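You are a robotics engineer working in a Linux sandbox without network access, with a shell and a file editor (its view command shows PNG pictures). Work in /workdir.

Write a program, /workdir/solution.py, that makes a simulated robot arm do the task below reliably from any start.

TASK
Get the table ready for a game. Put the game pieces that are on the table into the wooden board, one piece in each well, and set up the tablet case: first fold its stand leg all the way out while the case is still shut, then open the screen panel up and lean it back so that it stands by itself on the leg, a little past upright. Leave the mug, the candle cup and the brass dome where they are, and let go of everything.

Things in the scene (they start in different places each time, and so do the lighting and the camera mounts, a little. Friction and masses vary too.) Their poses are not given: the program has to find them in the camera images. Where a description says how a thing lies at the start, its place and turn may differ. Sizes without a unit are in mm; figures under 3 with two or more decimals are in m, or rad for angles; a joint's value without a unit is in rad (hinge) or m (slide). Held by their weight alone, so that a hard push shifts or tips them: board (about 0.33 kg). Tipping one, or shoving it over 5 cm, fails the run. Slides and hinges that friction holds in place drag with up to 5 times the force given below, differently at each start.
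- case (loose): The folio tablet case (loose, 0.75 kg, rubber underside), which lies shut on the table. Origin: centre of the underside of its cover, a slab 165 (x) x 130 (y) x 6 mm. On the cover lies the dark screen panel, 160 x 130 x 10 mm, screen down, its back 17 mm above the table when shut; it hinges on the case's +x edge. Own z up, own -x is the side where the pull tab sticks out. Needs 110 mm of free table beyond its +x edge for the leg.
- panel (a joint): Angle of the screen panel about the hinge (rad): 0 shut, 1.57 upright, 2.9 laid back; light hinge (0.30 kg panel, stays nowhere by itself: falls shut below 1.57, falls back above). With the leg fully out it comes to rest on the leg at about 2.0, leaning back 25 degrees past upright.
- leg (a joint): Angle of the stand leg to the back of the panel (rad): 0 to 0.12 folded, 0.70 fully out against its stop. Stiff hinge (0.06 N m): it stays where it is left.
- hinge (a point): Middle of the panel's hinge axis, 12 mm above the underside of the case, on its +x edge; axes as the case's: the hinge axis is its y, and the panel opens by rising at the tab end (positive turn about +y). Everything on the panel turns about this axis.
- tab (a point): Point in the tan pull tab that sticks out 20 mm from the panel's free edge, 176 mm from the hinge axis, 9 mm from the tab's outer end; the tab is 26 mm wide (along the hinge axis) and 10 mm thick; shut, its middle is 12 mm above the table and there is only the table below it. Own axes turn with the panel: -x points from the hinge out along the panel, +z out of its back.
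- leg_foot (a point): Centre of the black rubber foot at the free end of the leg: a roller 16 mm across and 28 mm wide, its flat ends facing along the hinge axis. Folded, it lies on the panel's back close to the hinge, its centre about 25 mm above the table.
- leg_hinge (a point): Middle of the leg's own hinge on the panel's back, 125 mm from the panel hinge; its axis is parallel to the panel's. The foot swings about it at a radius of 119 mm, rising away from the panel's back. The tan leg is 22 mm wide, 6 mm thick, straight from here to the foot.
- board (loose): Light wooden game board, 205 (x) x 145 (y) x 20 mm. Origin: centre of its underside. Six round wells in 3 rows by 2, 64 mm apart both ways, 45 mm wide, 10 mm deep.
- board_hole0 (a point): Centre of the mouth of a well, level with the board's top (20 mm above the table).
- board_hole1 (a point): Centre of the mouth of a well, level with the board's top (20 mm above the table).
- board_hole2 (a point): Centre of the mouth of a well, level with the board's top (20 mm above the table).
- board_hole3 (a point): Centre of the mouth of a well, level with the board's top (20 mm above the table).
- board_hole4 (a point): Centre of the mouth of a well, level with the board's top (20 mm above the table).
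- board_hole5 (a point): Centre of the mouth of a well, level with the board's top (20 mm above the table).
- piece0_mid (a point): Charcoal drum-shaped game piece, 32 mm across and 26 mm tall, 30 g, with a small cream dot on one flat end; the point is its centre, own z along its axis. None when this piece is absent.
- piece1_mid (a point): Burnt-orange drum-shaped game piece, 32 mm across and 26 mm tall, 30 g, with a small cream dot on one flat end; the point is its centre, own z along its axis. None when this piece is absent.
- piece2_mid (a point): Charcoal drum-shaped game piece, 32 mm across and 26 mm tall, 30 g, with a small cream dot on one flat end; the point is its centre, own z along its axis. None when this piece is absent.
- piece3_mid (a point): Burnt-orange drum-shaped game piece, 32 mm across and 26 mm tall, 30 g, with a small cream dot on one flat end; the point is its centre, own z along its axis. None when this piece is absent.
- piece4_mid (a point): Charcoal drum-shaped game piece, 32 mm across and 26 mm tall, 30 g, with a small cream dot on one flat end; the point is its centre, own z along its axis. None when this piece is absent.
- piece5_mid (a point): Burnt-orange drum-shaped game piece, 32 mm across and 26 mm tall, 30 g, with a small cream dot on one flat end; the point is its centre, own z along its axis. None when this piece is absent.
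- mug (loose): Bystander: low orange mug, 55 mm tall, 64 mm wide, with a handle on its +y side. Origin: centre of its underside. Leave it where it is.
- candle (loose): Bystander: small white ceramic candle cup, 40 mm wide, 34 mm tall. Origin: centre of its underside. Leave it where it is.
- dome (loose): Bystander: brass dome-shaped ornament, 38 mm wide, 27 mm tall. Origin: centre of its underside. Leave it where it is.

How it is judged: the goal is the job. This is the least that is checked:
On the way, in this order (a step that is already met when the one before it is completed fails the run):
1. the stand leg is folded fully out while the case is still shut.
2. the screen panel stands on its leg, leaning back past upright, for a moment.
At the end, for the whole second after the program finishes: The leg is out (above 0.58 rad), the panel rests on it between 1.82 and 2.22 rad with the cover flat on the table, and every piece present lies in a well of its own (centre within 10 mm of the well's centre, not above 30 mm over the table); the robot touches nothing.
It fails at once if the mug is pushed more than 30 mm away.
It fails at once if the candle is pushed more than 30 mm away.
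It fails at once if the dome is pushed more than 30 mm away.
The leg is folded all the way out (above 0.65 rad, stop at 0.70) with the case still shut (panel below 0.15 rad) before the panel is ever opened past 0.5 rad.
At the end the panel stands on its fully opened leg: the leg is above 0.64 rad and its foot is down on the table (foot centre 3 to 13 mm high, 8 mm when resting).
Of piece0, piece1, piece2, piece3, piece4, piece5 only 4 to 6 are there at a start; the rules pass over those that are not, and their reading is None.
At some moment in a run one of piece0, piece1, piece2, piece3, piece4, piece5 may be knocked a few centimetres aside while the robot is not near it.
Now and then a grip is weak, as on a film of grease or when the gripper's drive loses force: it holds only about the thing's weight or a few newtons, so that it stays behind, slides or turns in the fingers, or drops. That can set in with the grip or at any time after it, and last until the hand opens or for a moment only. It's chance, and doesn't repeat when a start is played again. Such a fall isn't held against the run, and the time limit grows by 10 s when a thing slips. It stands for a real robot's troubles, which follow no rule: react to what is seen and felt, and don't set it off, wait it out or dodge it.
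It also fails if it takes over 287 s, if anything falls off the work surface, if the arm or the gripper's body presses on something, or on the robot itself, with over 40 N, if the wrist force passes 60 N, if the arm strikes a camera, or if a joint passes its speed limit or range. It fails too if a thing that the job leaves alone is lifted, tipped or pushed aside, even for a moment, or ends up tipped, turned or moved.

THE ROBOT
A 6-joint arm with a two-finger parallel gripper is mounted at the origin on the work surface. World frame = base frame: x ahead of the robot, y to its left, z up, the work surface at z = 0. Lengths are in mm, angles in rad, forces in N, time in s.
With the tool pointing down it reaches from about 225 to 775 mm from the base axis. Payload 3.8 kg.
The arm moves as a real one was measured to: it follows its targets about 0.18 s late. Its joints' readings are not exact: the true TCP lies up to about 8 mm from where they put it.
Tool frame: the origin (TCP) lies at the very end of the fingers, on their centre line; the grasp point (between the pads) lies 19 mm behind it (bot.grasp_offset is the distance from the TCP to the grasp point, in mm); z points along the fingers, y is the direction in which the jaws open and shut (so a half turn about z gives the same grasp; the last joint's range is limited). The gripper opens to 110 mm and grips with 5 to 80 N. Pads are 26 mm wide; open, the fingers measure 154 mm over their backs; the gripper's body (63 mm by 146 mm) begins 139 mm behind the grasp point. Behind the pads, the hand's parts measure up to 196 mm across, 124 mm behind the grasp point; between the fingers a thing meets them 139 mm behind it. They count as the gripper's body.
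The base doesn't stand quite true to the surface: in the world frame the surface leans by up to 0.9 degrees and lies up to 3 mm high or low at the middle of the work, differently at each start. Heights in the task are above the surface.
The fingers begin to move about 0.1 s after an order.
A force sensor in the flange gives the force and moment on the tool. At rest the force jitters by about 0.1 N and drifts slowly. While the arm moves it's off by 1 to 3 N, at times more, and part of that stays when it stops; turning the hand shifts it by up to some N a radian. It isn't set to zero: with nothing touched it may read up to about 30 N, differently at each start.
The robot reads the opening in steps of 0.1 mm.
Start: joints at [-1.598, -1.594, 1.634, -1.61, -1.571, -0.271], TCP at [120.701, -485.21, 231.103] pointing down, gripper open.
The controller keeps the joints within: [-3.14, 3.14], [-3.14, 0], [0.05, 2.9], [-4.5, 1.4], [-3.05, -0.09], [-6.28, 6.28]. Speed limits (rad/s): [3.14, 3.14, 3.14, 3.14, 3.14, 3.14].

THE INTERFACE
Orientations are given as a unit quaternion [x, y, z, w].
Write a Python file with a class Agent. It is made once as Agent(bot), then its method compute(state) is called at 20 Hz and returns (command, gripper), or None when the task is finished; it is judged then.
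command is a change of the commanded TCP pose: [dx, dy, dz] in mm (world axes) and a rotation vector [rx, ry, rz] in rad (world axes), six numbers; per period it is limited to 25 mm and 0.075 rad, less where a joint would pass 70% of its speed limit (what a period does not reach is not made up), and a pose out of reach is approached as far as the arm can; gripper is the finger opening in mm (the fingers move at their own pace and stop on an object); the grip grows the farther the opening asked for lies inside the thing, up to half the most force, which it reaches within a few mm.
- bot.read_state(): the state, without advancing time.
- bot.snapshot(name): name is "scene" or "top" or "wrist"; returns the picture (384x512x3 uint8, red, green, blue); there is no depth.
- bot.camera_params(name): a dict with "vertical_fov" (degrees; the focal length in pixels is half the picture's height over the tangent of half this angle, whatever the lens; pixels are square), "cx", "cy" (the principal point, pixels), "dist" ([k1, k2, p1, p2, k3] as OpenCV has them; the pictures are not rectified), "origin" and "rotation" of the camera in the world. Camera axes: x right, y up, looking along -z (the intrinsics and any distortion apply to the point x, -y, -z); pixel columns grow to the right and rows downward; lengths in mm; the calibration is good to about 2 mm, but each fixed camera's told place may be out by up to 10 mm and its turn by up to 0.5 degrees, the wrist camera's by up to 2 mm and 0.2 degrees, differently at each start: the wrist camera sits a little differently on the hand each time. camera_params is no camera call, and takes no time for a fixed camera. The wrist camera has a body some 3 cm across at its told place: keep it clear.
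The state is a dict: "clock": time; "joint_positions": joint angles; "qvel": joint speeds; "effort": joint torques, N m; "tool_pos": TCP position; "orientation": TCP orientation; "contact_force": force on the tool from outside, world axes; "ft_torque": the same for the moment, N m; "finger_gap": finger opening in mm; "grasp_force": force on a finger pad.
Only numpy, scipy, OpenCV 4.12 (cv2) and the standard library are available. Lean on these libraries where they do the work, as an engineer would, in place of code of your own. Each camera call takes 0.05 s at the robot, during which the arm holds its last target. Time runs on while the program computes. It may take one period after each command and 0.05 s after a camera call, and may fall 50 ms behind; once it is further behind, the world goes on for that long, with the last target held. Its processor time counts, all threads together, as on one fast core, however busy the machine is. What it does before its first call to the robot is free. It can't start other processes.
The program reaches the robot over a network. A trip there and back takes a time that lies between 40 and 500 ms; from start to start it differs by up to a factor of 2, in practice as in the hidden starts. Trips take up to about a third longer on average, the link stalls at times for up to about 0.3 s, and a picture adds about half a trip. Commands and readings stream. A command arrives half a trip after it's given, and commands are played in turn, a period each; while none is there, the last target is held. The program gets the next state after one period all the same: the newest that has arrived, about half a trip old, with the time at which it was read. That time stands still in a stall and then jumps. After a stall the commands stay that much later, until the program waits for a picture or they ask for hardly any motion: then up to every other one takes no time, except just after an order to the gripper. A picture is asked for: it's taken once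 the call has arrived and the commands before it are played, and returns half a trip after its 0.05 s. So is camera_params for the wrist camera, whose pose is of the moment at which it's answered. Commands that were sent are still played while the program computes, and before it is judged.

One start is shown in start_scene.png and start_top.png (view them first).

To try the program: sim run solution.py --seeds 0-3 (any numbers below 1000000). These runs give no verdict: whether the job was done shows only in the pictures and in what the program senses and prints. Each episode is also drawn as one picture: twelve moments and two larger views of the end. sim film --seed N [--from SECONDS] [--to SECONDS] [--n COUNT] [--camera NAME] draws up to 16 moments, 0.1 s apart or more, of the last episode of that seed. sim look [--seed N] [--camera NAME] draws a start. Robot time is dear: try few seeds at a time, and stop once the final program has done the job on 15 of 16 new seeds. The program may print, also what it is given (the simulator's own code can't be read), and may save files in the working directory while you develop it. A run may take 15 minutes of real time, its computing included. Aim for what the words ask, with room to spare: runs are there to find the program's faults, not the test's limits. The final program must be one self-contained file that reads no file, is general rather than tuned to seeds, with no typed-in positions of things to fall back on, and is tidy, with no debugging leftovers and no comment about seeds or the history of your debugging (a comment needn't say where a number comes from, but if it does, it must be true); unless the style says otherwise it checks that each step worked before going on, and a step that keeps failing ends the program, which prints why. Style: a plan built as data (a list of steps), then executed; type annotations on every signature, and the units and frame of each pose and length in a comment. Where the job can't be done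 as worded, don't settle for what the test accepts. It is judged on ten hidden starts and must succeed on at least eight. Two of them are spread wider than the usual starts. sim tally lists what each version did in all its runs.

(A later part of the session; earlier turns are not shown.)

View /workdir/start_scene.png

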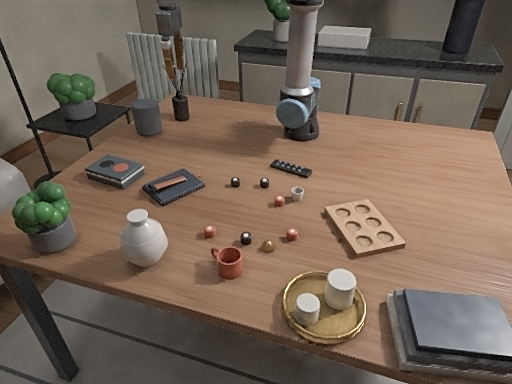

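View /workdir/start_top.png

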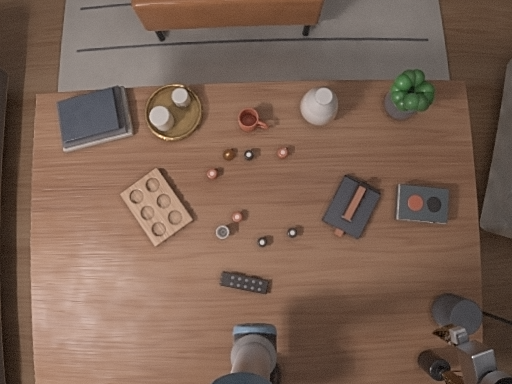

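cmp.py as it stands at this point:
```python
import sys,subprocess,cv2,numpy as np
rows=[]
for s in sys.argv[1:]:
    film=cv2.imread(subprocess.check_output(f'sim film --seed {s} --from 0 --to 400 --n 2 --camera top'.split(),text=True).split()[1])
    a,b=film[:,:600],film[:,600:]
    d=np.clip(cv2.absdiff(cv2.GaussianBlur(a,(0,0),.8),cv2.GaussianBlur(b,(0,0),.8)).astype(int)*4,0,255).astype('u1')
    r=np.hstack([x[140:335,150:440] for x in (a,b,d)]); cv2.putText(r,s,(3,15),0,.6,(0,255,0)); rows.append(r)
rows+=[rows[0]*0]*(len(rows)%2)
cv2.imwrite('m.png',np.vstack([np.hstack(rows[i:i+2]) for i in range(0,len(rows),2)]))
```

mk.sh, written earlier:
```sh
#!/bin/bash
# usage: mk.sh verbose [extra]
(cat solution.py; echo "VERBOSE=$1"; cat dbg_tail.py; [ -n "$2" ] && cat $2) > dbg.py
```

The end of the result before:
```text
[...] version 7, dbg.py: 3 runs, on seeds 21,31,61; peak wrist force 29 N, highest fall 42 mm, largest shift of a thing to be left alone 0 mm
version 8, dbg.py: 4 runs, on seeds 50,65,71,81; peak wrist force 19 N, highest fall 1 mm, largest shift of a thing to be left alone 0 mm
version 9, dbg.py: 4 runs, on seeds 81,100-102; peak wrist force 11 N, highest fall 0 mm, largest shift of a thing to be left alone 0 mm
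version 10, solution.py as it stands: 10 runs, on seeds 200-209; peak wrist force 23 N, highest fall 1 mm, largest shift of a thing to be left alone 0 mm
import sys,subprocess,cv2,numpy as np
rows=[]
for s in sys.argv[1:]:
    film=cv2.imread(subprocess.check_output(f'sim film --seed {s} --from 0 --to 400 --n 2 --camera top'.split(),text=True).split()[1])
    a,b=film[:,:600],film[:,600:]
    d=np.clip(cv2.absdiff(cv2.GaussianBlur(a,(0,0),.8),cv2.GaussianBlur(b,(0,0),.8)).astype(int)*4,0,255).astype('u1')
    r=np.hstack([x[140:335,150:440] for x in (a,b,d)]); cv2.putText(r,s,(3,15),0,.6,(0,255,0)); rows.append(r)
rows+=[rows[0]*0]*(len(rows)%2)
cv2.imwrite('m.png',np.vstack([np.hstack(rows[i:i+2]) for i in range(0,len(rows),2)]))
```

```bash
cd /workdir && sed -n 310,570p solution.py
```

```bash
cd /workdir && sed -n 570,830p solution.py; echo ......; tail -75 solution.py
```

```bash
cd /workdir && sim run solution.py --seeds 210-215 | grep -v "place piece .: done"
```

```text
        """How unlike the bare table, lit or shaded, each cell is (0 to 1)."""
        return np.clip(np.maximum((-self.warm - 0.25) / 0.15, (abs(self.red) - 0.07) / 0.1), 0, 1)

    def bulky(self) -> Array:
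        """Points (mm, world) on things far wider than a piece."""
        return self.points[cv2.morphologyEx(self.clutter(), cv2.MORPH_OPEN, self.ring(0, 36)) > 0.5]

    def match(self, values: Array, shape: Callable[[Array, Array], tuple[Array, Array]], yaws: Array) -> Array:
        """Pose (world, z = 0) at which a shape correlates best with the values.

        shape maps own x, y (mm) to two masks: where the values are high, and where they count.
        """
        dx, dy = self.offsets(150)
        best, pose = -np.inf, np.zeros(6)
        for yaw in yaws:
            c, s = np.cos(yaw), np.sin(yaw)
            high, counts = (mask.astype(np.float32) for mask in shape(c * dx + s * dy, c * dy - s * dx))
            counts /= counts.sum()
            pattern = (high - (high * counts).sum()) * counts
            variance = cv2.filter2D(values ** 2, -1, counts) - cv2.filter2D(values, -1, counts) ** 2
            score = cv2.filter2D(values, -1, pattern) / np.sqrt(variance + 0.02 ** 2)
            cell = np.unravel_index(score.argmax(), score.shape)
            if score[cell] > best:
                best, pose = score[cell], np.r_[self.points[cell][:2], 0, 0, 0, yaw]
        return pose


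def survey_grid(view: View, z: float, step: float) -> Grid:
    """The arm's part of the table on the plane at world z (mm), with step mm per cell."""
    return Grid(view, np.r_[SURVEY_CENTRE, z], SURVEY_HALF_SIZE, step)


def board_shape(x: Array, y: Array) -> tuple[Array, Array]:
    """The board from above (mm, board frame): yellower and lighter than its surround."""
    half_x, half_y = BOARD_HALF_SIZE
    return (abs(x) < half_x) & (abs(y) < half_y), (abs(x) < half_x + 18) & (abs(y) < half_y + 18)


def case_shape(x: Array, y: Array) -> tuple[Array, Array]:
    """The shut case from above (mm, case frame): only its leg is as warm as its surround."""
    body, leg = (abs(x) < 82) & (abs(y) < 65), (x > -46) & (x < 66) & (abs(y) < 11)
    return ~body | leg, (abs(x) < 98) & (abs(y) < 80)


@dataclass(frozen=True)
class Edges:
    """Edge points found in one view, each for a point between two corners of a model."""
    corners: Array  # pairs of indices into the parts' corners
    shares: Array  # how far from the first corner to the second
    normals: Array  # outward, in the picture
    pixels: Array  # column, row
    weights: Array  # greater on small parts, so that these count in the quality of a fit
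    sought: float  # weight of all points looked for

    def misses(self, projected: Array) -> Array:
        """Distances (pixels) from the outline, given the pixels of the corners."""
        start, end = projected[self.corners[:, 0]], projected[self.corners[:, 1]]
        return ((start + (end - start) * self.shares[:, None] - self.pixels) * self.normals).sum(axis=1)


def find_edges(view: View, parts: list[Part], reach: float) -> Edges:
    """Search up to reach (pixels) across the parts' outlines for the steepest change of colour."""
    clear, steps = view.clear(), np.arange(-reach - 1.5, reach + 1.6, 0.5)
    outlines = [view.project(part.corners).astype(np.float32) for part in parts]
    found, sought = [], 0.0
    for part, outline, first in zip(parts, outlines, np.cumsum([0, *map(len, outlines)])):
        if part.colour is None:
            continue
        hull = cv2.convexHull(outline, returnPoints=False).ravel()
        pairs = np.column_stack([hull, np.roll(hull, -1)])
        counts = np.maximum(1, np.linalg.norm(np.diff(outline[pairs], axis=1)[:, 0], axis=1) // 5).astype(int)
        pairs, shares = np.repeat(pairs, counts, axis=0), np.concatenate([(np.arange(n) + 0.5) / n for n in counts])
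        along = outline[pairs[:, 1]] - outline[pairs[:, 0]]
        normals = along[:, ::-1] * (1, -1) / np.linalg.norm(along, axis=1, keepdims=True)
        points = outline[pairs[:, 0]] + along * shares[:, None]

        free = clear.copy()
        for other, other_outline in zip(parts, outlines):
            if other is not part and other.colour in (part.colour, None):
                cv2.fillConvexPoly(free, cv2.convexHull(other_outline.round().astype(np.int32)), 0)
        free = cv2.erode(free, np.ones((5, 5), np.uint8), borderValue=0)
        visible = ndimage.map_coordinates(free, points.T[::-1], order=0) > 0

        channel = cv2.GaussianBlur(part.colour(view.image.astype(np.float32)), (0, 0), 0.8)
        lines = points[:, None] + normals[:, None] * steps[:, None]
        profiles = ndimage.map_coordinates(channel, [lines[..., 1], lines[..., 0]], order=1, mode="nearest")
        drops = profiles[:, :-4] - profiles[:, 4:]
        peak = drops[:, 1:-1].argmax(axis=1) + 1
        before, top, after = (drops[np.arange(len(peak)), peak + k] for k in (-1, 0, 1))
        keep = visible & (top > np.maximum(5, np.maximum(before, after)))
        shift = steps[peak + 2] + 0.25 * (before - after) / np.minimum(before - 2 * top + after, -1e-6)
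        weights = visible / np.sqrt(visible.sum() + 1)
        found.append([a[keep] for a in (pairs + first, shares, normals, points + normals * shift[:, None], weights)])
        sought += weights.sum()
    return Edges(*map(np.concatenate, zip(*found)), sought)


@dataclass(frozen=True)
class Fit:
    """Result of fitting a model to wrist views."""
    values: Array  # the model's parameters
    hand_errors: Array
    quality: float  # share of the visible outline that lies on an edge
    miss: float  # mean distance from the outline to the edges, pixels, each counted up to 2


def fit_outline(model: Callable[[Array], list[Part]], guess: Array, spread: Sequence[float], views: list[View],
                hand_errors: Array, reaches: Sequence[float], calibrate: bool = False) -> Fit:
    """Fit a model's outline to the views, searching within each of reaches (pixels) in turn.

    spread is how far each parameter may be from its guess; calibrate also fits the hand's errors.
    """
    count = len(guess)
    prior = np.r_[guess, hand_errors] if calibrate else np.asarray(guess, float)
    scale = np.r_[spread, HAND_ERROR_SPREAD] if calibrate else np.asarray(spread, float)
    fixed = [view.corrected(hand_errors) for view in views]

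    def cameras(x: Array) -> list[View]:
        """The views, corrected as the parameters x have it."""
        return [view.corrected(x[count:]) for view in views] if calibrate else fixed

    def residuals(offset: Array) -> Array:
        """Misses (pixels), then the parameters' offsets from their guesses (in spreads)."""
        x = prior + offset * scale
        corners = np.vstack([part.corners for part in model(x[:count])])
        return np.concatenate([*(e.misses(view.project(corners)) for e, view in zip(edges, cameras(x))), offset])

    offset, values = np.zeros(len(prior)), prior
    for reach in reaches:
        edges = [find_edges(view, model(values[:count]), reach) for view in cameras(values)]
        # Shifted by one, as least_squares sizes its first step by the length of the start vector.
        offset = least_squares(lambda x: residuals(x - 1), offset + 1, loss="cauchy", f_scale=reach / 5,
                               max_nfev=12).x - 1
        values = prior + offset * scale
    misses, weights = abs(residuals(offset)[:-len(prior)]), np.concatenate([e.weights for e in edges])
    weights /= max(sum(e.sought for e in edges), 1)
    return Fit(values[:count], values[count:] if calibrate else hand_errors,
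               (misses < 1.2) @ weights, 2 - np.maximum(2 - misses, 0) @ weights)


@dataclass(frozen=True)
class Piece:
    """A piece as the wrist camera found it."""
    base: Array  # mm, world: under its centre, level with its lowest point
    dot_up: bool  # measured exactly, by its dot; otherwise its height is only assumed
    axis_yaw: float | None = None  # rad, world, if it is on its side


def spot_piece(view: View, near: Array, radius: float) -> tuple[Array, Colour] | None:
    """Point (mm, world, level with near) and colour of the piece seen nearest a point, within a radius (mm)."""
    grid = Grid(view, near, (radius + 28, radius + 28), 1.0)
    dots, reddish = grid.dots(10.5, 0.05), grid.points[grid.ring_mean(grid.red, 12, 2) > 0.06]
    spots = [(dot, orange if count_near(reddish, dot, 1.5) else charcoal) for dot in dots]
    spots += [(blob, colour) for colour in (orange, charcoal) for blob in grid.blobs(grid.body(colour))
              if not count_near(dots, blob, 22)]
    return min((spot for spot in spots if flat_distance(spot[0], near) < radius),
               key=lambda spot: flat_distance(spot[0], near), default=None)


def fit_by_dot(views: list[View], hand_errors: Array, point: Array) -> Piece | None:
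    """Measure a piece whose dot is near a point (mm, world)."""
    fit = fit_outline(dot_parts, np.r_[point, DOT_RADIUS], (10, 10, 20, 1), views, hand_errors, (7, 4, 3))
    is_dot = fit.quality > 0.7 and abs(fit.values[3] - DOT_RADIUS) < 0.9
    return Piece(fit.values[:3] - (0, 0, PIECE_LENGTH), True) if is_dot else None


def fit_by_body(views: list[View], hand_errors: Array, base: Array, colour: Colour) -> Piece | None:
    """Measure a piece that is upside down or on its side near a point (mm, world) of what it rests on."""
    ways = [(PIECE_LENGTH / 2, 0.0, 0.0), *((PIECE_RADIUS, np.pi / 2, n * np.pi / 6) for n in range(6))]
    fits = [fit_outline(partial(drum_parts, colour), np.r_[base + (0, 0, height), pitch, yaw],
                        (10, 10, 1e-3, 1e-5, 1), views, hand_errors, (10, 5, 3)) for height, pitch, yaw in ways]
    fit = min(fits, key=lambda fit: fit.miss)
    if fit.quality < ROUGH_FIT:
        return None
    return Piece(at_height(fit.values, base[2]), False, None if fit is fits[0] else fit.values[4])


# ----------------------------------------------------------------------------------------- arm

class Arm:
    """Motions of the downward-pointing tool. Keeps the commanded pose and opening."""

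    def __init__(self, bot: Any) -> None:
        self.bot = bot
        self.state = bot.read_state()
        self.position = np.array(self.state["tool_pos"], float)  # TCP, mm, world
        axes = self.tool_axes()
        self.yaw = float(np.arctan2(axes[1, 0], axes[0, 0]))  # rad, world, not wrapped
        self.opening = FULL_OPENING  # mm
        # The tool's yaw less its azimuth (rad) when the last joint is in the middle of its range.
        self.middle_yaw = self.yaw + self.state["joint_positions"][5] - np.arctan2(*self.position[1::-1])
        self.lens = bot.camera_params("wrist")
        self.camera_origin = axes.T @ (self.lens["origin"] - self.position)  # mm, tool frame
        self.camera_axes = axes.T @ Rotation.from_quat(self.lens["rotation"]).as_matrix()  # tool frame

    def report(self, text: str) -> None:
        """Print a line of progress."""
        print(f"[{self.state['clock']:5.1f} s] {text}")

    def tool_axes(self) -> Array:
        """Tool axes as columns, world frame, as last read."""
        return Rotation.from_quat(self.state["orientation"]).as_matrix()

    def nearest_yaw(self, yaw: float, target: Array, period: float = 2 * np.pi) -> float:
        """The yaw (rad), give or take periods, of least turning that the last joint allows at target (mm, world)."""
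        middle = self.middle_yaw + np.arctan2(target[1], target[0])
        options = yaw + period * (np.round((middle - yaw) / period) + np.arange(-2, 3))
        options = options[abs(options - middle) < YAW_RANGE]
        return float(options[np.argmin(abs(options - self.yaw))])

    def command(self, position: Array, yaw: float) -> Array:
        """The command that takes the TCP to position (mm, world) and yaw (rad)."""
        change = np.r_[position - self.position, 0, 0, yaw - self.yaw]
        self.position, self.yaw = np.array(position, float), yaw
        return change

    def wait(self, seconds: float) -> Motion[None]:
        """Hold the target."""
        for _ in range(round(seconds / PERIOD)):
            yield np.zeros(6)

    def wait_for(self, condition: Callable[[], bool], seconds: float) -> Motion[bool]:
        """Hold the target until the condition holds; False if it does not in time."""
        for _ in range(round(seconds / PERIOD)):
            if condition():
                return True
            yield np.zeros(6)
        return False

    def follow(self, path: Callable[[float], Array], speed: float, yaw: float | None = None,
               holding: str | None = None) -> Motion[None]:
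        """Follow a path (0..1 to mm, world) at a peak speed (mm/s), turning to yaw (rad) on the way.

        holding names a thing in the fingers; losing it fails the step.
        """
        start_yaw, turning = self.yaw, 0.0 if yaw is None else yaw - self.yaw
        length = np.linalg.norm(np.diff([path(u) for u in np.linspace(0, 1, 21)], axis=0), axis=1).sum()
        seconds = 1.25 * max(length / speed, abs(turning) / TURN_SPEED) + 0.2
        ticks = int(np.ceil(seconds / PERIOD))
        times = (np.arange(ticks) + 0.5) / ticks
        speeds = np.minimum(1, 5 * np.minimum(times, 1 - times))
        empty = 0
        for u in np.cumsum(speeds) / speeds.sum():
            empty = empty + 1 if holding and not self.holds() else 0
            if empty > 3:
                raise StepFailed(f"{holding} slipped out of the fingers")
            yield self.command(path(u), start_yaw + turning * u)

    def move(self, target: Array, speed: float, yaw: float | None = None, holding: str | None = None) -> Motion[None]:
        """Move straight to target (mm, world), bending only to keep away from the base."""
        start = self.position
        inner = min(INNER_RADIUS, np.hypot(*start[:2]), np.hypot(*target[:2]))

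        def path(u: float) -> Array:
            point = start + (target - start) * u
            return np.r_[point[:2] * max(1, inner / np.hypot(*point[:2])), point[2]]

        yield from self.follow(path, speed, yaw, holding)

    def travel(self, target: Array, yaw: float | None = None, clear_z: float = 0.0, speed: float = TRAVEL_SPEED,
               holding: str | None = None) -> Motion[None]:
```

```text
               holding: str | None = None) -> Motion[None]:
        """Go up, across and down to target (mm, world), crossing no lower than world z clear_z (mm)."""
        level = max(self.position[2], target[2], clear_z)
        if level > self.position[2] + 10:
            yield from self.move(at_height(self.position, level), speed, holding=holding)
        descend = level > target[2] + 10
        yaw = self.nearest_yaw(self.yaw, target) if yaw is None else yaw
        yield from self.move(at_height(target, level) if descend else target, speed, yaw, holding)
        if descend:
            yield from self.move(target, speed, holding=holding)

    def settle(self) -> Motion[None]:
        """Wait until the arm is at rest at its target."""
        def arrived() -> bool:
            return (np.linalg.norm(self.state["tool_pos"] - self.position) < 0.4
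                    and np.abs(self.state["qvel"]).max() < 0.01)

        if not (yield from self.wait_for(arrived, 3.0)):
            self.position = np.array(self.state["tool_pos"], float)
            self.yaw += Rotation.from_matrix(self.tool_axes() @ turn("xz", (np.pi, self.yaw)).T).as_rotvec()[2]
            raise StepFailed("the arm did not reach its target")

    def feel_down(self, z: float) -> Motion[float]:
        """Go down to world z (mm), stopping at a contact. Returns how far short it stopped (mm)."""
        yield from self.settle()
        rest, still = self.state["contact_force"][2], 0
        while self.state["tool_pos"][2] > z + 0.4:
            reached = self.state["tool_pos"][2]
            if self.state["contact_force"][2] - rest > CONTACT_FORCE or still > 2 / PERIOD:
                yield self.command(at_height(self.position, reached + 1), self.yaw)
                return reached - z
            goal = min(self.position[2], max(z, reached - FEEL_LEAD, self.position[2] - 1))
            still = still + 1 if self.position[2] - goal < 0.05 else 0
            yield self.command(at_height(self.position, goal), self.yaw)
        return 0.0

    def holds(self) -> bool:
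        """Whether something presses on the pads or keeps them apart."""
        return self.state["grasp_force"] > 1.5 or self.state["finger_gap"] > self.opening + 0.7

    def open(self, opening: float) -> Motion[None]:
        """Set the fingers to an opening (mm) and wait for them."""
        self.opening = opening
        yield from self.wait_for(lambda: abs(self.state["finger_gap"] - opening) < 1.5, 2.5)

    def squeeze(self, width: float, force: float) -> Motion[None]:
        """Close firmly on a thing at least width (mm) wide, then ease off to about a force (N)."""
        self.opening = width - SQUEEZE
        yield from self.wait_for(lambda: self.state["grasp_force"] > LEAST_GRIP, 1.5)
        yield from self.wait(0.4)
        for _ in range(5):
            felt = self.state["grasp_force"]
            if felt < force + 3:
                break
            drive = max(self.opening, self.state["finger_gap"] - 1)  # mm; farther inside, the force grows no more
            self.opening = drive + (felt - force) / GRIP_STIFFNESS
            yield from self.wait_for(lambda: self.state["grasp_force"] < felt - 0.5, 1.0)
            yield from self.wait(0.3)

    def grip(self, name: str, width: float, force: float = np.inf) -> Motion[None]:
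        """Grip a thing at least width (mm) wide with up to a force (N); grip anew if it feels weak."""
        wide = self.opening
        for _ in range(2):
            yield from self.squeeze(width, force)
            if self.state["grasp_force"] >= LEAST_GRIP:
                return
            self.report(f"the grip on {name} is weak")
            yield from self.open(wide)
        raise StepFailed(f"the fingers have no grip on {name}")

    def look(self) -> Motion[View]:
        """A wrist view, taken at rest."""
        yield from self.open(self.opening)
        yield from self.settle()
        image = self.bot.snapshot("wrist")
        self.state = self.bot.read_state()
        tcp, axes = np.array(self.state["tool_pos"], float), self.tool_axes()
        half = self.state["finger_gap"] / 2
        finger = np.vstack([box((-16, 16), (half - 3, half + 7), (3,)),  # mm, tool frame
                            box((-24, 20), (half - 5, half + 45), (-125,))])
        fingers = [(finger * (1, side, 1)) @ axes.T + tcp for side in (-1, 1)]
        return View(image, self.lens, tcp + axes @ self.camera_origin, axes @ self.camera_axes, tcp, axes, fingers)

    def look_from_above(self) -> View:
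        """An overhead view."""
        lens = self.bot.camera_params("top")
        hand = self.position + box((-100, 100), (-100, 100), (0, 400))  # mm, world
        base = box((-190, 190), (-190, 190), (100, 600))  # mm, world
        return View(self.bot.snapshot("top"), lens, np.asarray(lens["origin"], float),
                    Rotation.from_quat(lens["rotation"]).as_matrix(), self.position, self.tool_axes(), [hand, base])


# ---------------------------------------------------------------------------------------- task

@dataclass(frozen=True)
class Step:
    """One step of the plan. Its action checks its own result and raises StepFailed if it is not there."""
    name: str
    action: Callable[[], Motion[None]]
    attempts: int = 3
    retry_from: str | None = None  # the earlier step to go back to after a failure


class Agent:
    """Builds the plan from a first overhead picture and executes it."""

    def __init__(self, bot: Any) -> None:
        self.arm = Arm(bot)
        self.hand_errors = np.zeros(len(HAND_ERROR_SPREAD))
        self.overhead = view = self.arm.look_from_above()
        self.first_survey, coarse = survey_grid(view, PIECE_LENGTH, 2.0), survey_grid(view, BOARD_TOP, 4.0)
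        # Poses in the world frame (mm, rad): see to_world and case_parts.
        self.board = coarse.match(0.25 * coarse.light - coarse.red, board_shape, np.radians(np.arange(0, 180, 5)))
        self.case = np.r_[coarse.match(coarse.warm, case_shape, np.radians(np.arange(0, 360, 6))), 0.06, 0.0]
        self.overhead_error = np.zeros(3)  # mm, world: wrist camera's position of a thing less the overhead's
        # "Overhead" points: mm, world frame, where the overhead camera puts them.
        self.ornaments = np.array([point for point in coarse.bulky()  # may be taller than the hand hovers
                                   if min(flat_distance(point, self.board), flat_distance(point, self.case)) > 130])
        self.first_seen = [dot for dot in self.first_survey.dots() if not self.is_case(dot)]
        self.loose = list(self.first_seen)
        self.misses: list[Array] = []  # places where the wrist camera then found no piece
        self.blocked: list[tuple[Array, float]] = []  # piece (mm, world) and yaw (rad) of grips that hit something
        self.filled: set[int] = set()  # wells
        self.run = self.execute(self.make_plan())

    def compute(self, state: dict[str, Any]) -> tuple[Array, float] | None:
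        """The next command and finger opening (mm), or None at the end."""
        self.arm.state = state
        command = next(self.run, None)
        return None if command is None else (command, self.arm.opening)

    def make_plan(self) -> list[Step]:
        """The whole job, in order."""
        return [
            Step("measure the board", self.measure_board),
            *(Step(f"place piece {n}", partial(self.fill_wells, n), 6) for n in range(1, len(self.first_seen) + 1)),
            Step("check the pieces", self.clear_table, 5),
            Step("measure the case", self.measure_case),
            Step("fold the leg out", self.fold_leg, 4, "measure the case"),
            Step("stand the panel up", self.raise_panel, 4, "measure the case"),
            Step("check the pieces again", self.clear_table, 5),
        ]

    def execute(self, plan: list[Step]) -> Motion[None]:
        """Run the steps in turn; one that uses up its attempts ends the program."""
        names, failures, index = [step.name for step in plan], [0] * len(plan), 0
        while index < len(plan):
            step = plan[index]
            try:
                yield from step.action()
                self.arm.report(f"{step.name}: done")
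                index += 1
            except StepFailed as failure:
                failures[index] += 1
                self.arm.report(f"{step.name}: {failure}")
                yield from self.let_go()
                if failures[index] >= step.attempts:
                    self.arm.report(f"stopping: '{step.name}' failed {failures[index]} times, last because {failure}")
                    return
                index = names.index(step.retry_from or step.name)

    def let_go(self) -> Motion[None]:
        """Free whatever is between the fingers and rise clear of it."""
        arm = self.arm
        yield from arm.open(max(arm.opening, 2 * (PIECE_RADIUS + FINGER_ROOM)))
        z = np.clip(arm.position[2] + 35, HOVER_HEIGHT, max(arm.position[2], OVER_PANEL_HEIGHT))  # mm, world
        yield from arm.move(at_height(arm.position, z), APPROACH_SPEED)

    def clear_z(self) -> float:
        """The lowest world z (mm) at which the TCP may cross the table."""
        return self.case[2] + OVER_PANEL_HEIGHT if self.panel_stands() else 0.0

    def viewpoint(self, point: Array) -> Array:
        """A TCP position (mm, world), kept in easy reach and raised if open fingers could brush an ornament."""
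        point = np.r_[point[:2] * min(1, OUTER_RADIUS / np.hypot(*point[:2])), point[2]]
        if count_near(self.ornaments, point - self.overhead_error, 75):
            return at_height(point, max(point[2], self.board[2] + OVER_LEG_HEIGHT))
        return point

    def views_of(self, pose: Array, stations: Sequence[Sequence[float]]) -> Motion[list[View]]:
        """Wrist views from stations: TCP x, y, z (mm) and yaw (rad) in the frame of a pose."""
        views = []
        for *point, yaw in stations:
            target = self.viewpoint(to_world(pose, np.array(point)))
            yield from self.arm.travel(target, self.arm.nearest_yaw(pose[5] + yaw, target), self.clear_z())
            views.append((yield from self.arm.look()))
        return views

    # --- board and pieces; offsets and radii are in mm, along the world's axes ---

    def on_table(self, point: Array) -> Array:
        """The point of the table, taken as the board's plane, under a point (mm, world)."""
        return point - (0, 0, (point - self.board[:3]) @ turn("xyz", self.board[3:6])[:, 2])

    def from_overhead(self, point: Array) -> Array:
        """The point of the table (mm, world) under one that the overhead camera gives."""
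        return self.on_table(point + self.overhead_error)

    def measure_board(self) -> Motion[None]:
        """Fit the board's pose, and with it the hand's errors, to views from both ends."""
        arm = self.arm
        yield from arm.travel(PARK)
        self.board[5] = arm.nearest_yaw(self.board[5], self.board, np.pi)
        stations = [(0, 0, 170, 0), (0, 0, 65, 0), (-50, 0, 80, 0), (50, 0, 80, 0),  # mm and rad, board frame
                    (0, 0, 80, np.pi), (-50, 0, 80, np.pi)]
        views = yield from self.views_of(self.board, stations)
        fit = fit_outline(board_parts, self.board, (30, 30, 15, 0.015, 0.015, 0.2), views, self.hand_errors,
                          (30, 12, 5, 3), calibrate=True)
        if fit.quality < GOOD_FIT:
            raise StepFailed("the wrist camera does not find the board's outline")
        self.overhead_error = fit.values[:3] - self.board[:3]
        self.board, self.hand_errors = fit.values, fit.hand_errors
        table_normal = turn("xyz", self.board[3:6])[:, 2] @ turn("z", self.case[5])  # case frame
        self.case[:5] = np.r_[self.case[:3] + self.overhead_error, -table_normal[1], table_normal[0]]

    def survey(self) -> Motion[None]:
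        """Park, and see from above which wells are still filled and which pieces are loose."""
        yield from self.arm.travel(PARK)
        yield from self.arm.settle()
        grid, first = survey_grid(self.arm.look_from_above(), PIECE_LENGTH, 2.0), self.first_survey
        change = np.maximum(abs(grid.warm - first.warm), 2 * abs(grid.red - first.red))
        changed = (grid.ring_mean(change, 0, 10) > 0.12) & first.seen
        wells = to_world(self.board, WELLS) - self.overhead_error  # mm, overhead, like all points and radii here
        seated = wells[sorted(self.filled)]
        spots = [dot for dot in grid.dots() if not count_near(seated, dot, 14)]
        unexplained = ~grid.around([*seated, *spots], 22)
        for colour in (orange, charcoal):  # pieces that have fallen over
            new = changed & ~ndimage.binary_dilation(first.body(colour), iterations=2)
            body = grid.body(colour) & unexplained & (new | grid.around(self.first_seen, 24))
            spots += [blob for blob in grid.blobs(body) if not count_near(spots, blob, 22)]
        self.loose = [spot for spot in spots if not self.is_case(spot) and not count_near(self.ornaments, spot, 5)
                      and count_near(self.misses, spot, 10) < MOST_MISSES]
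        as_at_start = ~changed & grid.seen & first.seen
        self.filled = {n for n in self.filled if not as_at_start[grid.around([wells[n]], 8)].all()
                       and not count_near(self.loose, wells[n], 26)}

    def is_case(self, spot: Array) -> bool:
        """Whether a spot (mm, overhead) is on the case, parts of which can resemble pieces."""
        corners = np.vstack([part.corners for part in case_parts(self.case)]) - self.overhead_error
        outline = cv2.convexHull(self.overhead.project(corners).astype(np.float32))
        depth = cv2.pointPolygonTest(outline, tuple(self.overhead.project(spot)), True)  # pixels
        return depth > (-6 if self.panel_stands() else 3)

    def find_piece(self, near: Array, radius: float, turning: float = 0.0) -> Motion[tuple[Piece | None, list[View]]]:
        """Measure the piece within radius (mm) of a point (mm, world), after turning the hand (rad)."""
        arm = self.arm
        arm.opening = LOOK_OPENING
        yaw = self.free_yaw(near, arm.yaw + turning)
        aside, z = 35 * heading(yaw), self.board[2] + HOVER_HEIGHT  # mm, world
        yield from arm.travel(self.viewpoint(at_height(near + aside, z)), yaw, self.clear_z())
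        views = [(yield from arm.look())]
        spot = spot_piece(views[0].corrected(self.hand_errors), self.support(near) + (0, 0, PIECE_LENGTH), radius)
        if spot is None:
            return None, views
        point, colour = spot
        yield from arm.travel(self.viewpoint(at_height(point - aside, z)))
        views.append((yield from arm.look()))
        piece = fit_by_dot(views, self.hand_errors, point)
        return piece or fit_by_body(views, self.hand_errors, self.support(point), colour), views

    def support(self, point: Array) -> Array:
......
        views = yield from self.views_of(self.case, [(85, -45, z, 0), (85, 45, z, 0), (0, 0, z, 0)])
        self.fit_case(views, [(leg, 0.0) for leg in (0.1, 0.3, 0.5, LEG_STOP)], rough)

    def look_at_panel(self) -> Motion[None]:
        """Rise, and see from above whether the panel stands or is shut."""
        arm, z = self.arm, OVER_PANEL_HEIGHT
        yield from arm.move(at_height(arm.position, self.case[2] + z), APPROACH_SPEED)
        arm.opening = FULL_OPENING
        views = yield from self.views_of(self.case, [(135, -45, z, np.pi), (135, 45, z, np.pi)])
        self.fit_case(views, [(LEG_STOP, PANEL_REST), (LEG_STOP, 0.0)])

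    def measure_case(self) -> Motion[None]:
        """Fit the case's pose and its leg's angle, or see that a dropped panel has come to stand."""
        if self.panel_stands():
            yield from self.look_at_panel()
        if self.panel_stands():
            return
        if self.case[6] > 0.2:
            yield from self.look_at_leg(rough=True)
        else:
            self.arm.opening, z = FULL_OPENING, HOVER_HEIGHT
            views = yield from self.views_of(self.case, [(0, 0, z, 0), (85, -35, z, 0), (85, 35, z, 0)])
            self.fit_case(views, [(self.case[6], 0.0)], rough=True)

    def take_hold(self, name: str, width: float, tcp: Array, yaw: float) -> Motion[None]:
        """Grip a part of the case, width (mm) across, lightly at tcp (mm, world) and a yaw (rad, case frame)."""
        arm = self.arm
        arm.opening = width + 2 * FINGER_ROOM
        yaw = arm.nearest_yaw(self.case[5] + yaw - self.hand_errors[6], tcp)
        yield from arm.move(at_height(tcp, arm.position[2]), TRAVEL_SPEED, yaw)
        yield from arm.open(arm.opening)
        yield from arm.move(tcp + (0, 0, 20), APPROACH_SPEED)
        if (yield from arm.feel_down(tcp[2])) > 5:
            raise StepFailed(f"a finger came down on something beside {name}")
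        yield from arm.grip(name, width, PIVOT_GRIP)

    def swing(self, name: str, width: float, arc: Callable[[float], Array]) -> Motion[None]:
        """Lead the held part, width (mm) across, along its arc (0..1 to mm, world) and let it go."""
        arm = self.arm
        offset = arm.position - arc(0.0)
        yield from arm.follow(lambda u: arc(u) + offset, SWING_SPEED, holding=name)
        yield from arm.wait(0.5)
        yield from arm.open(width + 2 * FINGER_ROOM)

    def fold_leg(self) -> Motion[None]:
        """Swing the leg to its stop by the flat ends of its foot, and see that it is there."""
        case, start = self.case, self.case[6]
        if self.panel_stands() or start > LEG_OUT:
            return
        foot = on_leg(case, FOOT, start)
        z = max(foot[2] - 7, on_panel(case, LOWEST_FOOT_GRIP, 0.0)[2])  # mm, world
        yield from self.take_hold("the foot", FOOT_WIDTH, at_height(foot, z), 0.0)
        self.case = np.r_[case[:6], LEG_STOP, 0.0]
        yield from self.swing("the foot", FOOT_WIDTH,
                              lambda u: on_leg(case, FOOT, start + u * (LEG_STOP + LEG_OVERDRIVE - start)))
        yield from self.arm.move(at_height(self.arm.position, case[2] + OVER_LEG_HEIGHT), APPROACH_SPEED)
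        yield from self.look_at_leg()
        self.arm.report(f"the leg is at {self.case[6]:.2f} rad")
        if self.case[6] < LEG_OUT:
            raise StepFailed("the leg is not fully out")

    def raise_panel(self) -> Motion[None]:
        """Swing the panel over by the sides of its tab, and see that it leans on the leg."""
        if not self.panel_stands():
            views = yield from self.views_of(self.case, [(-98, 0, OVER_LEG_HEIGHT, np.pi), (-98, 0, 65, np.pi)])
            self.fit_case(views, [(self.case[6], 0.0)])
            case = self.case
            yield from self.take_hold("the tab", TAB_WIDTH, on_panel(case, TAB_GRIP, 0.0), np.pi)
            self.case = np.r_[case[:7], PANEL_REST]
            yield from self.swing("the tab", TAB_WIDTH, lambda u: on_panel(case, TAB, u * PANEL_RELEASE))
            yield from self.look_at_panel()
        leg, panel = self.case[6:8]
        self.arm.report(f"the panel is at {panel:.2f} rad, the leg at {leg:.2f} rad")
        if abs(panel - PANEL_REST) > 0.12 or leg < LEG_OUT - 0.05:  # this view gives the leg less exactly
            raise StepFailed("the panel does not stand on its open leg")
```

```text
seed 210: ran (137.23 s, 2.37 s of it while the program computed)
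  peaks (forces smoothed over 0.04 s; joint_speed as a share of its limit): {'wrist_N': 6.37, 'joint_speed': 0.39}
  printed:
    [ 15.8 s] measure the board: done
    [ 91.3 s] check the pieces: done
    [ 97.5 s] measure the case: done
    [110.2 s] the leg is at 0.70 rad
    [110.2 s] fold the leg out: done
    [132.4 s] the panel is at 2.01 rad, the leg at 0.72 rad
    [132.4 s] stand the panel up: done
    [135.4 s] check the pieces again: done
seed 211: ran (152.86 s, 2.64 s of it while the program computed)
  peaks (forces smoothed over 0.04 s; joint_speed as a share of its limit): {'wrist_N': 5.65, 'joint_speed': 0.41}
  printed:
    [ 15.2 s] measure the board: done
    [104.4 s] check the pieces: done
    [112.0 s] measure the case: done
    [124.5 s] the leg is at 0.70 rad
    [124.5 s] fold the leg out: done
    [146.7 s] the panel is at 2.01 rad, the leg at 0.69 rad
    [146.7 s] stand the panel up: done
    [151.1 s] check the pieces again: done
seed 212: ran (144.01 s, 1.77 s of it while the program computed)
  peaks (forces smoothed over 0.04 s; joint_speed as a share of its limit): {'wrist_N': 20.2, 'joint_speed': 0.41}
  printed:
    [ 15.9 s] measure the board: done
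    [ 92.0 s] check the pieces: done
    [ 98.3 s] measure the case: done
    [113.9 s] the leg is at 0.68 rad
    [113.9 s] fold the leg out: done
    [139.3 s] the panel is at 2.01 rad, the leg at 0.68 rad
    [139.3 s] stand the panel up: done
    [142.2 s] check the pieces again: done
seed 213: ran (144.76 s, 2.43 s of it while the program computed)
  peaks (forces smoothed over 0.04 s; joint_speed as a share of its limit): {'wrist_N': 6.51, 'joint_speed': 0.38}
  printed:
    [ 15.9 s] measure the board: done
    [ 90.7 s] check the pieces: done
    [ 99.5 s] measure the case: done
    [112.4 s] the leg is at 0.69 rad
    [112.4 s] fold the leg out: done
    [135.4 s] the panel is at 2.01 rad, the leg at 0.73 rad
    [135.4 s] stand the panel up: done
    [142.8 s] check the pieces again: done
seed 214: ran (150.92 s, 2.63 s of it while the program computed)
  peaks (forces smoothed over 0.04 s; joint_speed as a share of its limit): {'wrist_N': 5.67, 'joint_speed': 0.39}
  printed:
    [ 14.3 s] measure the board: done
    [ 38.6 s] place piece 2: the piece slipped out of the fingers
    [ 52.8 s] the grip on the piece is weak
    [ 98.7 s] check the pieces: done
    [106.3 s] measure the case: done
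    [120.8 s] the leg is at 0.71 rad
    [120.8 s] fold the leg out: done
    [144.6 s] the panel is at 2.01 rad, the leg at 0.70 rad
    [144.6 s] stand the panel up: done
    [149.1 s] check the pieces again: done
seed 215: ran (172.22 s, 2.77 s of it while the program computed)
  peaks (forces smoothed over 0.04 s; joint_speed as a share of its limit): {'wrist_N': 5.67, 'joint_speed': 0.57}
  printed:
    [ 14.9 s] measure the board: done
    [ 72.4 s] the grip on the piece is weak
    [ 93.0 s] place piece 5: the piece slipped out of the fingers
    [119.9 s] check the pieces: done
    [127.6 s] measure the case: done
    [142.1 s] the leg is at 0.70 rad
    [142.1 s] fold the leg out: done
    [166.5 s] the panel is at 2.00 rad, the leg at 0.73 rad
    [166.5 s] stand the panel up: done
    [170.3 s] check the pieces again: done
seed 210 drawn, picture: /workdir/pics/film_38_210.png
seed 211 drawn, picture: /workdir/pics/film_38_211.png
seed 212 drawn, picture: /workdir/pics/film_38_212.png
seed 213 drawn, picture: /workdir/pics/film_38_213.png
seed 214 drawn, picture: /workdir/pics/film_38_214.png
seed 215 drawn, picture: /workdir/pics/film_38_215.png
6 run
```

```bash
cd /workdir && python3 cmp.py 210 211 212 213 214 215; sim tally | tail -1; sim film --seed 212 --from 100 --to 140 --n 16
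```

View /workdir/m.png

```text
version 10, solution.py as it stands: 16 runs, on seeds 200-215; peak wrist force 23 N, highest fall 1 mm, largest shift of a thing to be left alone 2 mm
picture: /workdir/pics/part_19_212.png
```

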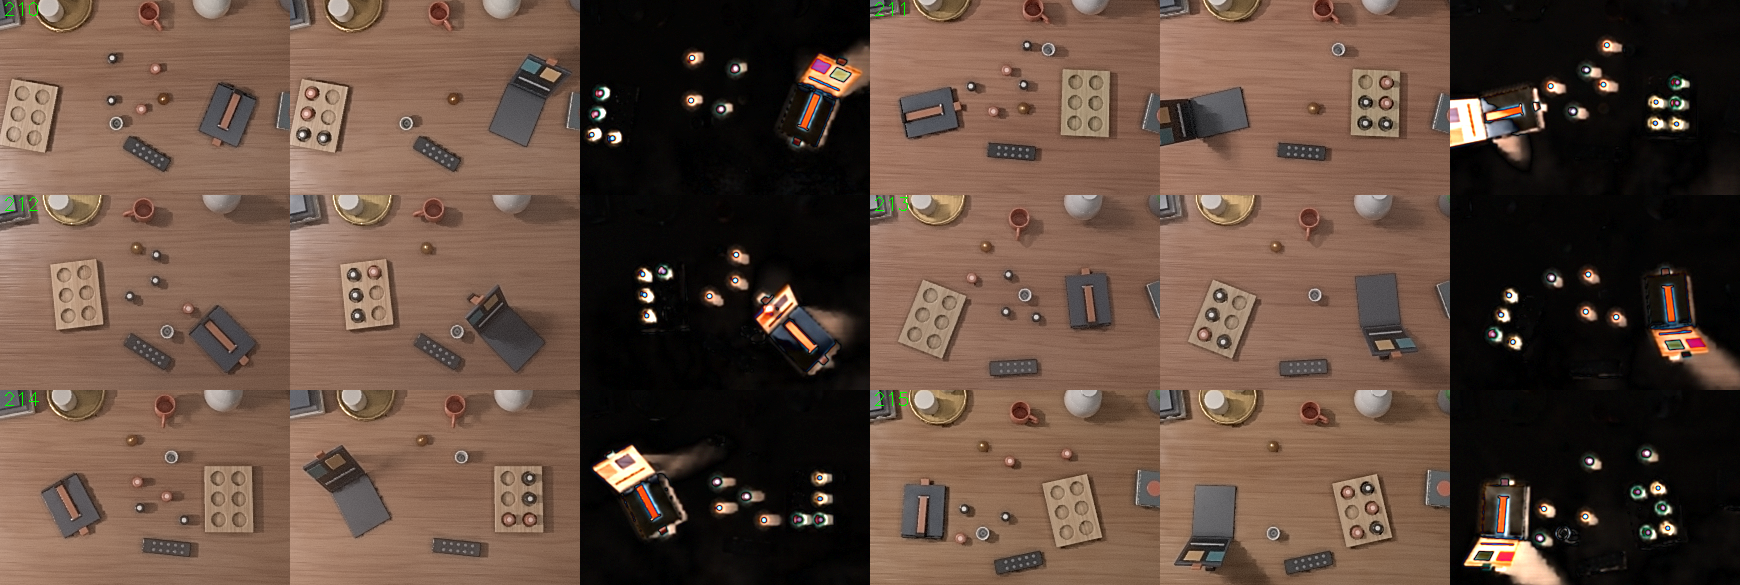

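View /workdir/pics/part_19_212.png

```bash
cd /workdir && sim film --seed 215 --from 15 --to 120 --n 16 --camera top; cat mk.sh dbg_tail.py; ls data | head -30
```

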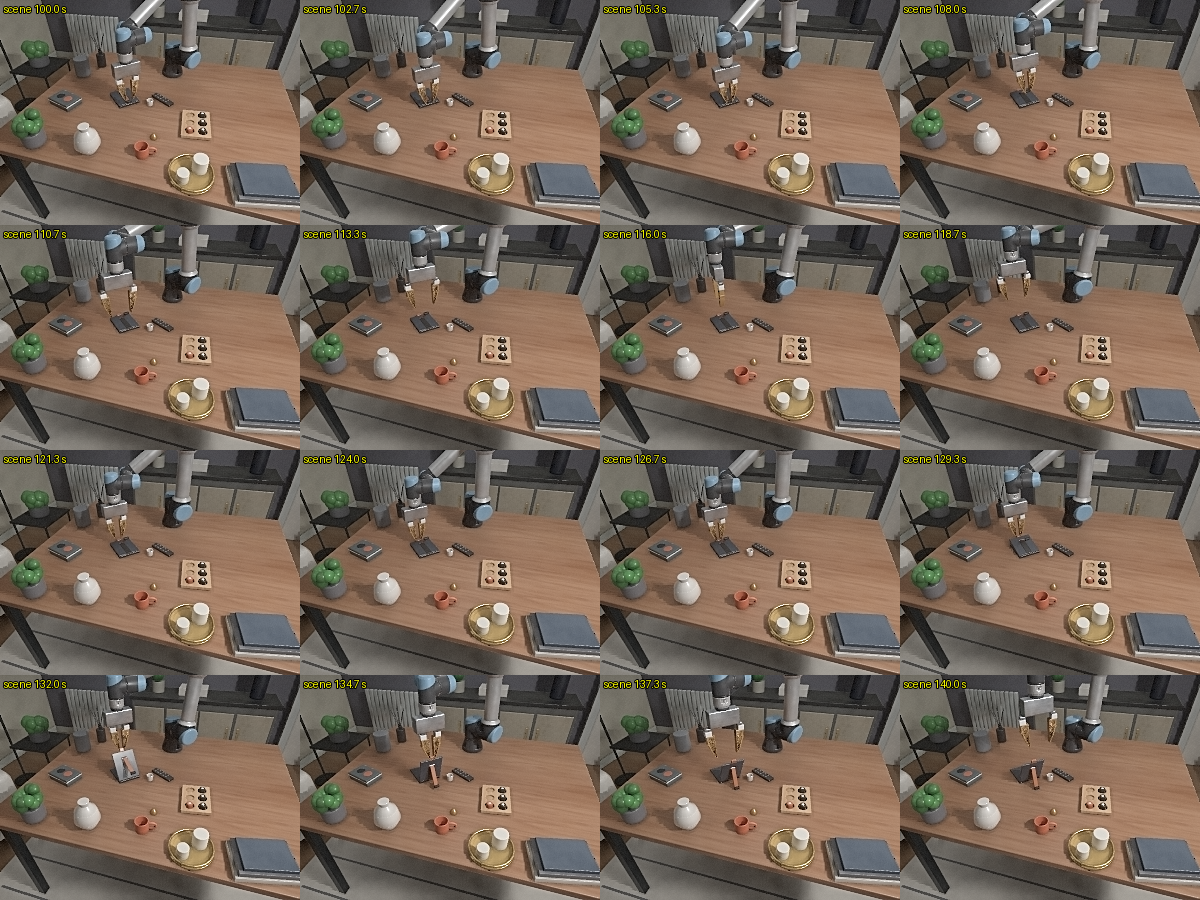

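```text
picture: /workdir/pics/part_20_215.png
#!/bin/bash
# usage: mk.sh verbose [extra]
(cat solution.py; echo "VERBOSE=$1"; cat dbg_tail.py; [ -n "$2" ] && cat $2) > dbg.py

# ---- development logging ----
import pickle as _pk, os as _os
np.set_printoptions(precision=3,suppress=True,linewidth=170)
_fits=[]; _log=[]; _views=[]
_fo=fit_outline
def fit_outline(model,guess,spread,views,he,reaches,calibrate=False):
    f=_fo(model,guess,spread,views,he,reaches,calibrate)
    name=getattr(model,'__name__','drum')
    _fits.append((name,getattr(model,'args',None),np.array(guess),spread,[vars(v) for v in views],he,reaches,calibrate,f.values,f.hand_errors,f.quality))
    if VERBOSE or name in('case_parts',) and f.quality>.3 and name!=getattr(fit_outline,'l',0) or name=='case_parts' and guess[7]>1 or calibrate: print('   fit',name,f.values,round(f.quality,2),f.hand_errors if calibrate else '')
    fit_outline.l=name; return f
_look=Arm.look
def _lk(self):
    v=yield from _look(self); _views.append((self.state['clock'],vars(v))); return v
Arm.look=_lk
_la=Arm.look_from_above
def _o(self):
    v=_la(self); _views.append((self.state['clock'],vars(v))); return v
Arm.look_from_above=_o
_fd=Arm.feel_down
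def _f(self,z):
    s=yield from _fd(self,z)
    if s: print('   short',round(s,1))
    return s
Arm.feel_down=_f
_cp=Agent.compute
def _c(self,st):
    try: r=_cp(self,st)
    except Exception:
        import traceback; traceback.print_exc(file=__import__('sys').stdout); r=None
    _log.append((dict(st),self.arm.position.copy(),self.arm.yaw,self.arm.opening))
    if r is None:
        n='data/run_%d_%d.pkl'%tuple(self.first_seen[0][:2]); print(n); _pk.dump((_log,_fits,_views),open(n,'wb'))
    return r
Agent.compute=_c

_fp=Agent.find_piece
def _fp2(self,*a):
    p,v=yield from _fp(self,*a)
    if p is None or not p.dot_up: print('   found',self.arm.state['clock'],a[0].round(),p)
    if p and self.on_board(p.base):
        w=to_world(self.board,WELLS); n=flat_distance(w,p.base).argmin(); print('   seat',n,(p.base-w[n]).round(1))
    return p,v
Agent.find_piece=_fp2

_gr=Arm.grip
def _g(self,name,w,*f):
    yield from _gr(self,name,w,*f)
    if name!='the piece' or self.state['grasp_force']<35: print('   grip',name,round(self.opening,1),round(self.state['finger_gap'],1),round(self.state['grasp_force'],1))
Arm.grip=_g
cases.pkl
probe_4418.pkl
run_388_-178.pkl
run_390_-148.pkl
run_406_114.pkl
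run_412_-188.pkl
run_412_-80.pkl
run_416_74.pkl
run_428_-148.pkl
run_432_72.pkl
run_444_58.pkl
run_456_10.pkl
run_456_118.pkl
run_476_10.pkl
run_494_-20.pkl
run_498_-46.pkl
run_604_184.pkl
```

View /workdir/pics/part_20_215.png

```bash
cd /workdir && cat > zoom.py <<'E'
import sys,subprocess,cv2,numpy as np
s=sys.argv[1]; ts=[float(t) for t in sys.argv[2:]]
out=[]
for a,b in zip(ts[::2],ts[1::2]):
    f=cv2.imread(subprocess.check_output(f'sim film --seed {s} --from {a} --to {b} --n 2 --camera top'.split(),text=True).split()[1])
    for x,t in ((f[:,:600],a),(f[:,600:],b)):
        c=cv2.resize(x[245:325,225:305],None,fx=4,fy=4,interpolation=cv2.INTER_CUBIC); cv2.putText(c,str(t),(3,15),0,.6,(0,255,0)); out.append(c)
cv2.imwrite('z.png',np.vstack([np.hstack(out[i:i+4]) for i in range(0,len(out),4)]))
E
python3 zoom.py 215 0 14 60 84 97 119 141 172
```

View /workdir/z.png

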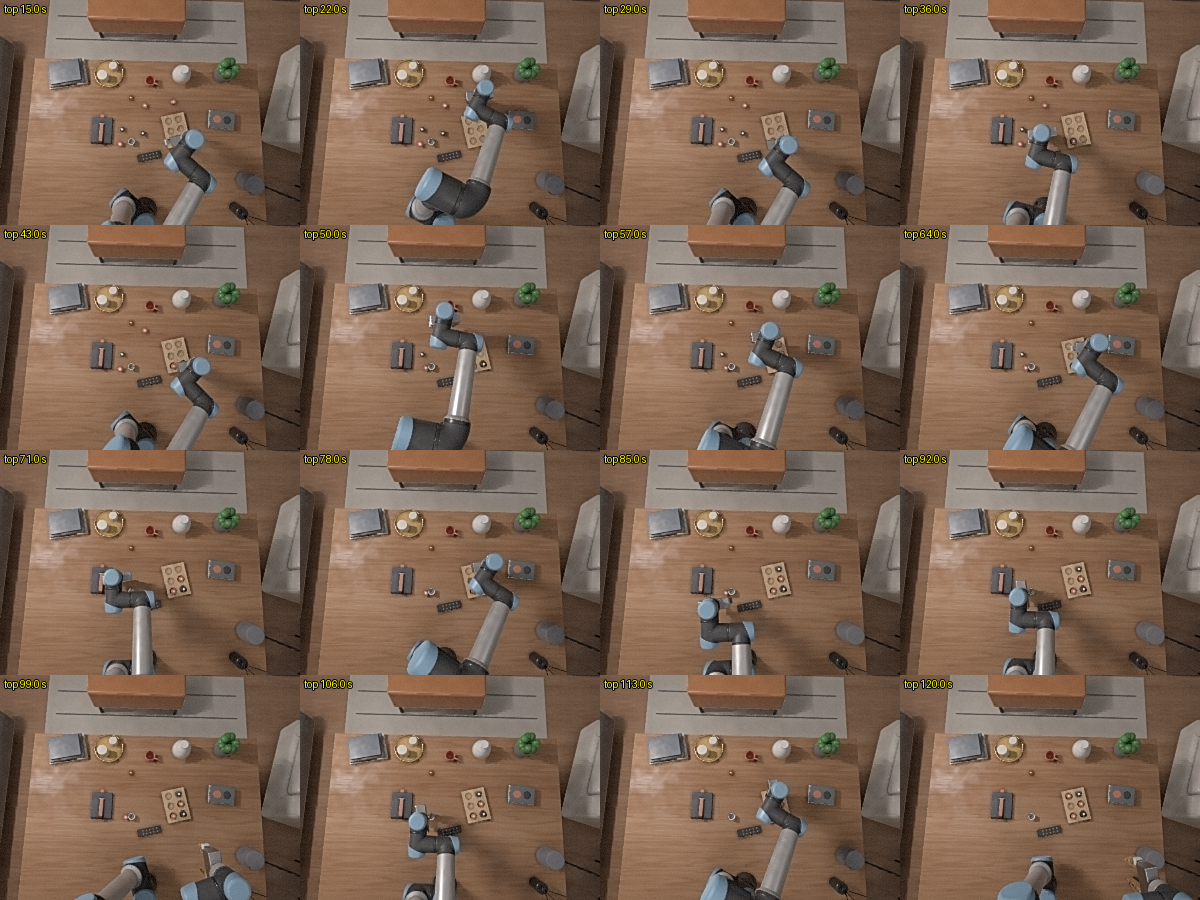

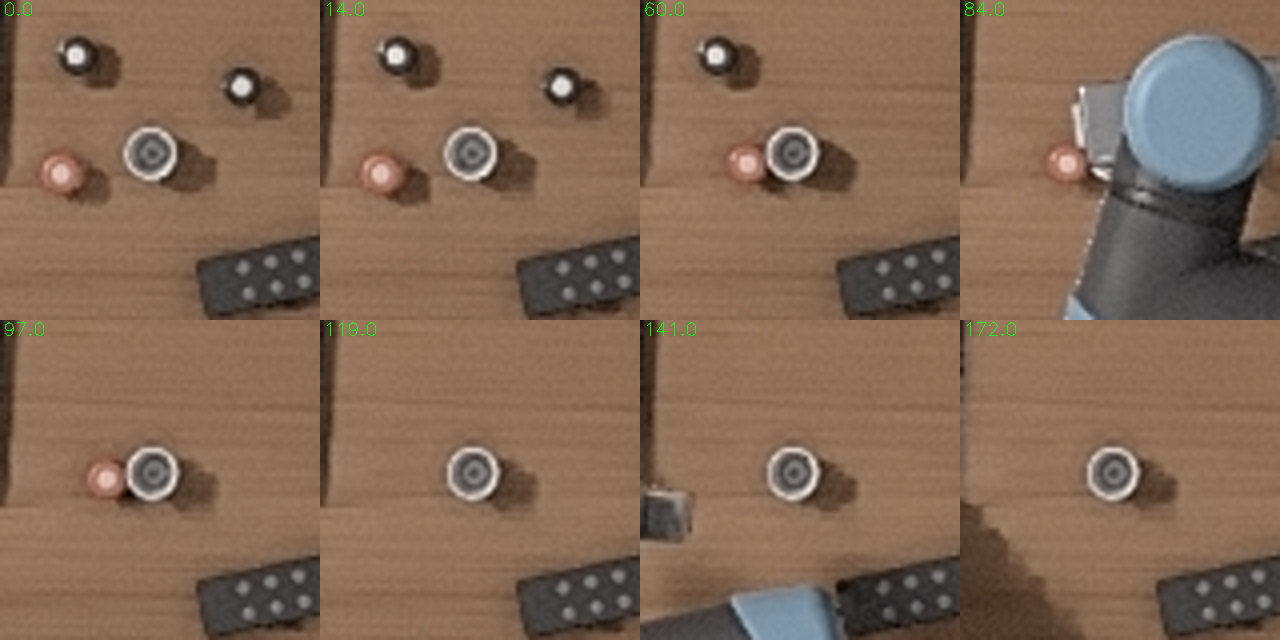

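```bash
cd /workdir && cat > cup.py <<'E'
import subprocess,cv2,numpy as np
from scipy.optimize import least_squares
from scipy import ndimage
ts=[0,14,22,29,43,60,78,97,119,172]; fr=[]
for a,b in zip(ts[::2],ts[1::2]):
    f=cv2.imread(subprocess.check_output(f'sim film --seed 215 --from {a} --to {b} --n 2 --camera top'.split(),text=True).split()[1])
    fr+=[f[:,:600],f[:,600:]]
g=[cv2.GaussianBlur(x[...,0].astype('f4'),(0,0),.7) for x in fr]
Y,X=np.mgrid[274:293,258:272]; m=np.hypot(X-262.3,Y-283)<8
for t,x,c in zip(ts,g,fr):
    r=least_squares(lambda p:(ndimage.map_coordinates(x,[Y[m]+p[1],X[m]+p[0]],order=3)*p[2]-g[0][Y[m],X[m]]),[.01,.01,1])
    print(t,'cup shift px',r.x[:2].round(2),'piece at old spot' ,c[288,240])
E
python3 cup.py
```

```text
0 cup shift px [ 0. -0.] piece at old spot [176 188 221]
14 cup shift px [0.   0.01] piece at old spot [177 189 222]
22 cup shift px [0.01 0.  ] piece at old spot [178 190 223]
29 cup shift px [0.01 0.01] piece at old spot [177 189 223]
43 cup shift px [0.01 0.01] piece at old spot [177 189 222]
60 cup shift px [ 0.36 -0.12] piece at old spot [ 84 108 143]
78 cup shift px [ 0.28 -0.07] piece at old spot [ 83 107 142]
97 cup shift px [ 0.4 -0.1] piece at old spot [ 83 107 142]
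119 cup shift px [ 0.24 -0.01] piece at old spot [ 83 107 141]
172 cup shift px [ 0.29 -0.01] piece at old spot [ 83 108 142]
```

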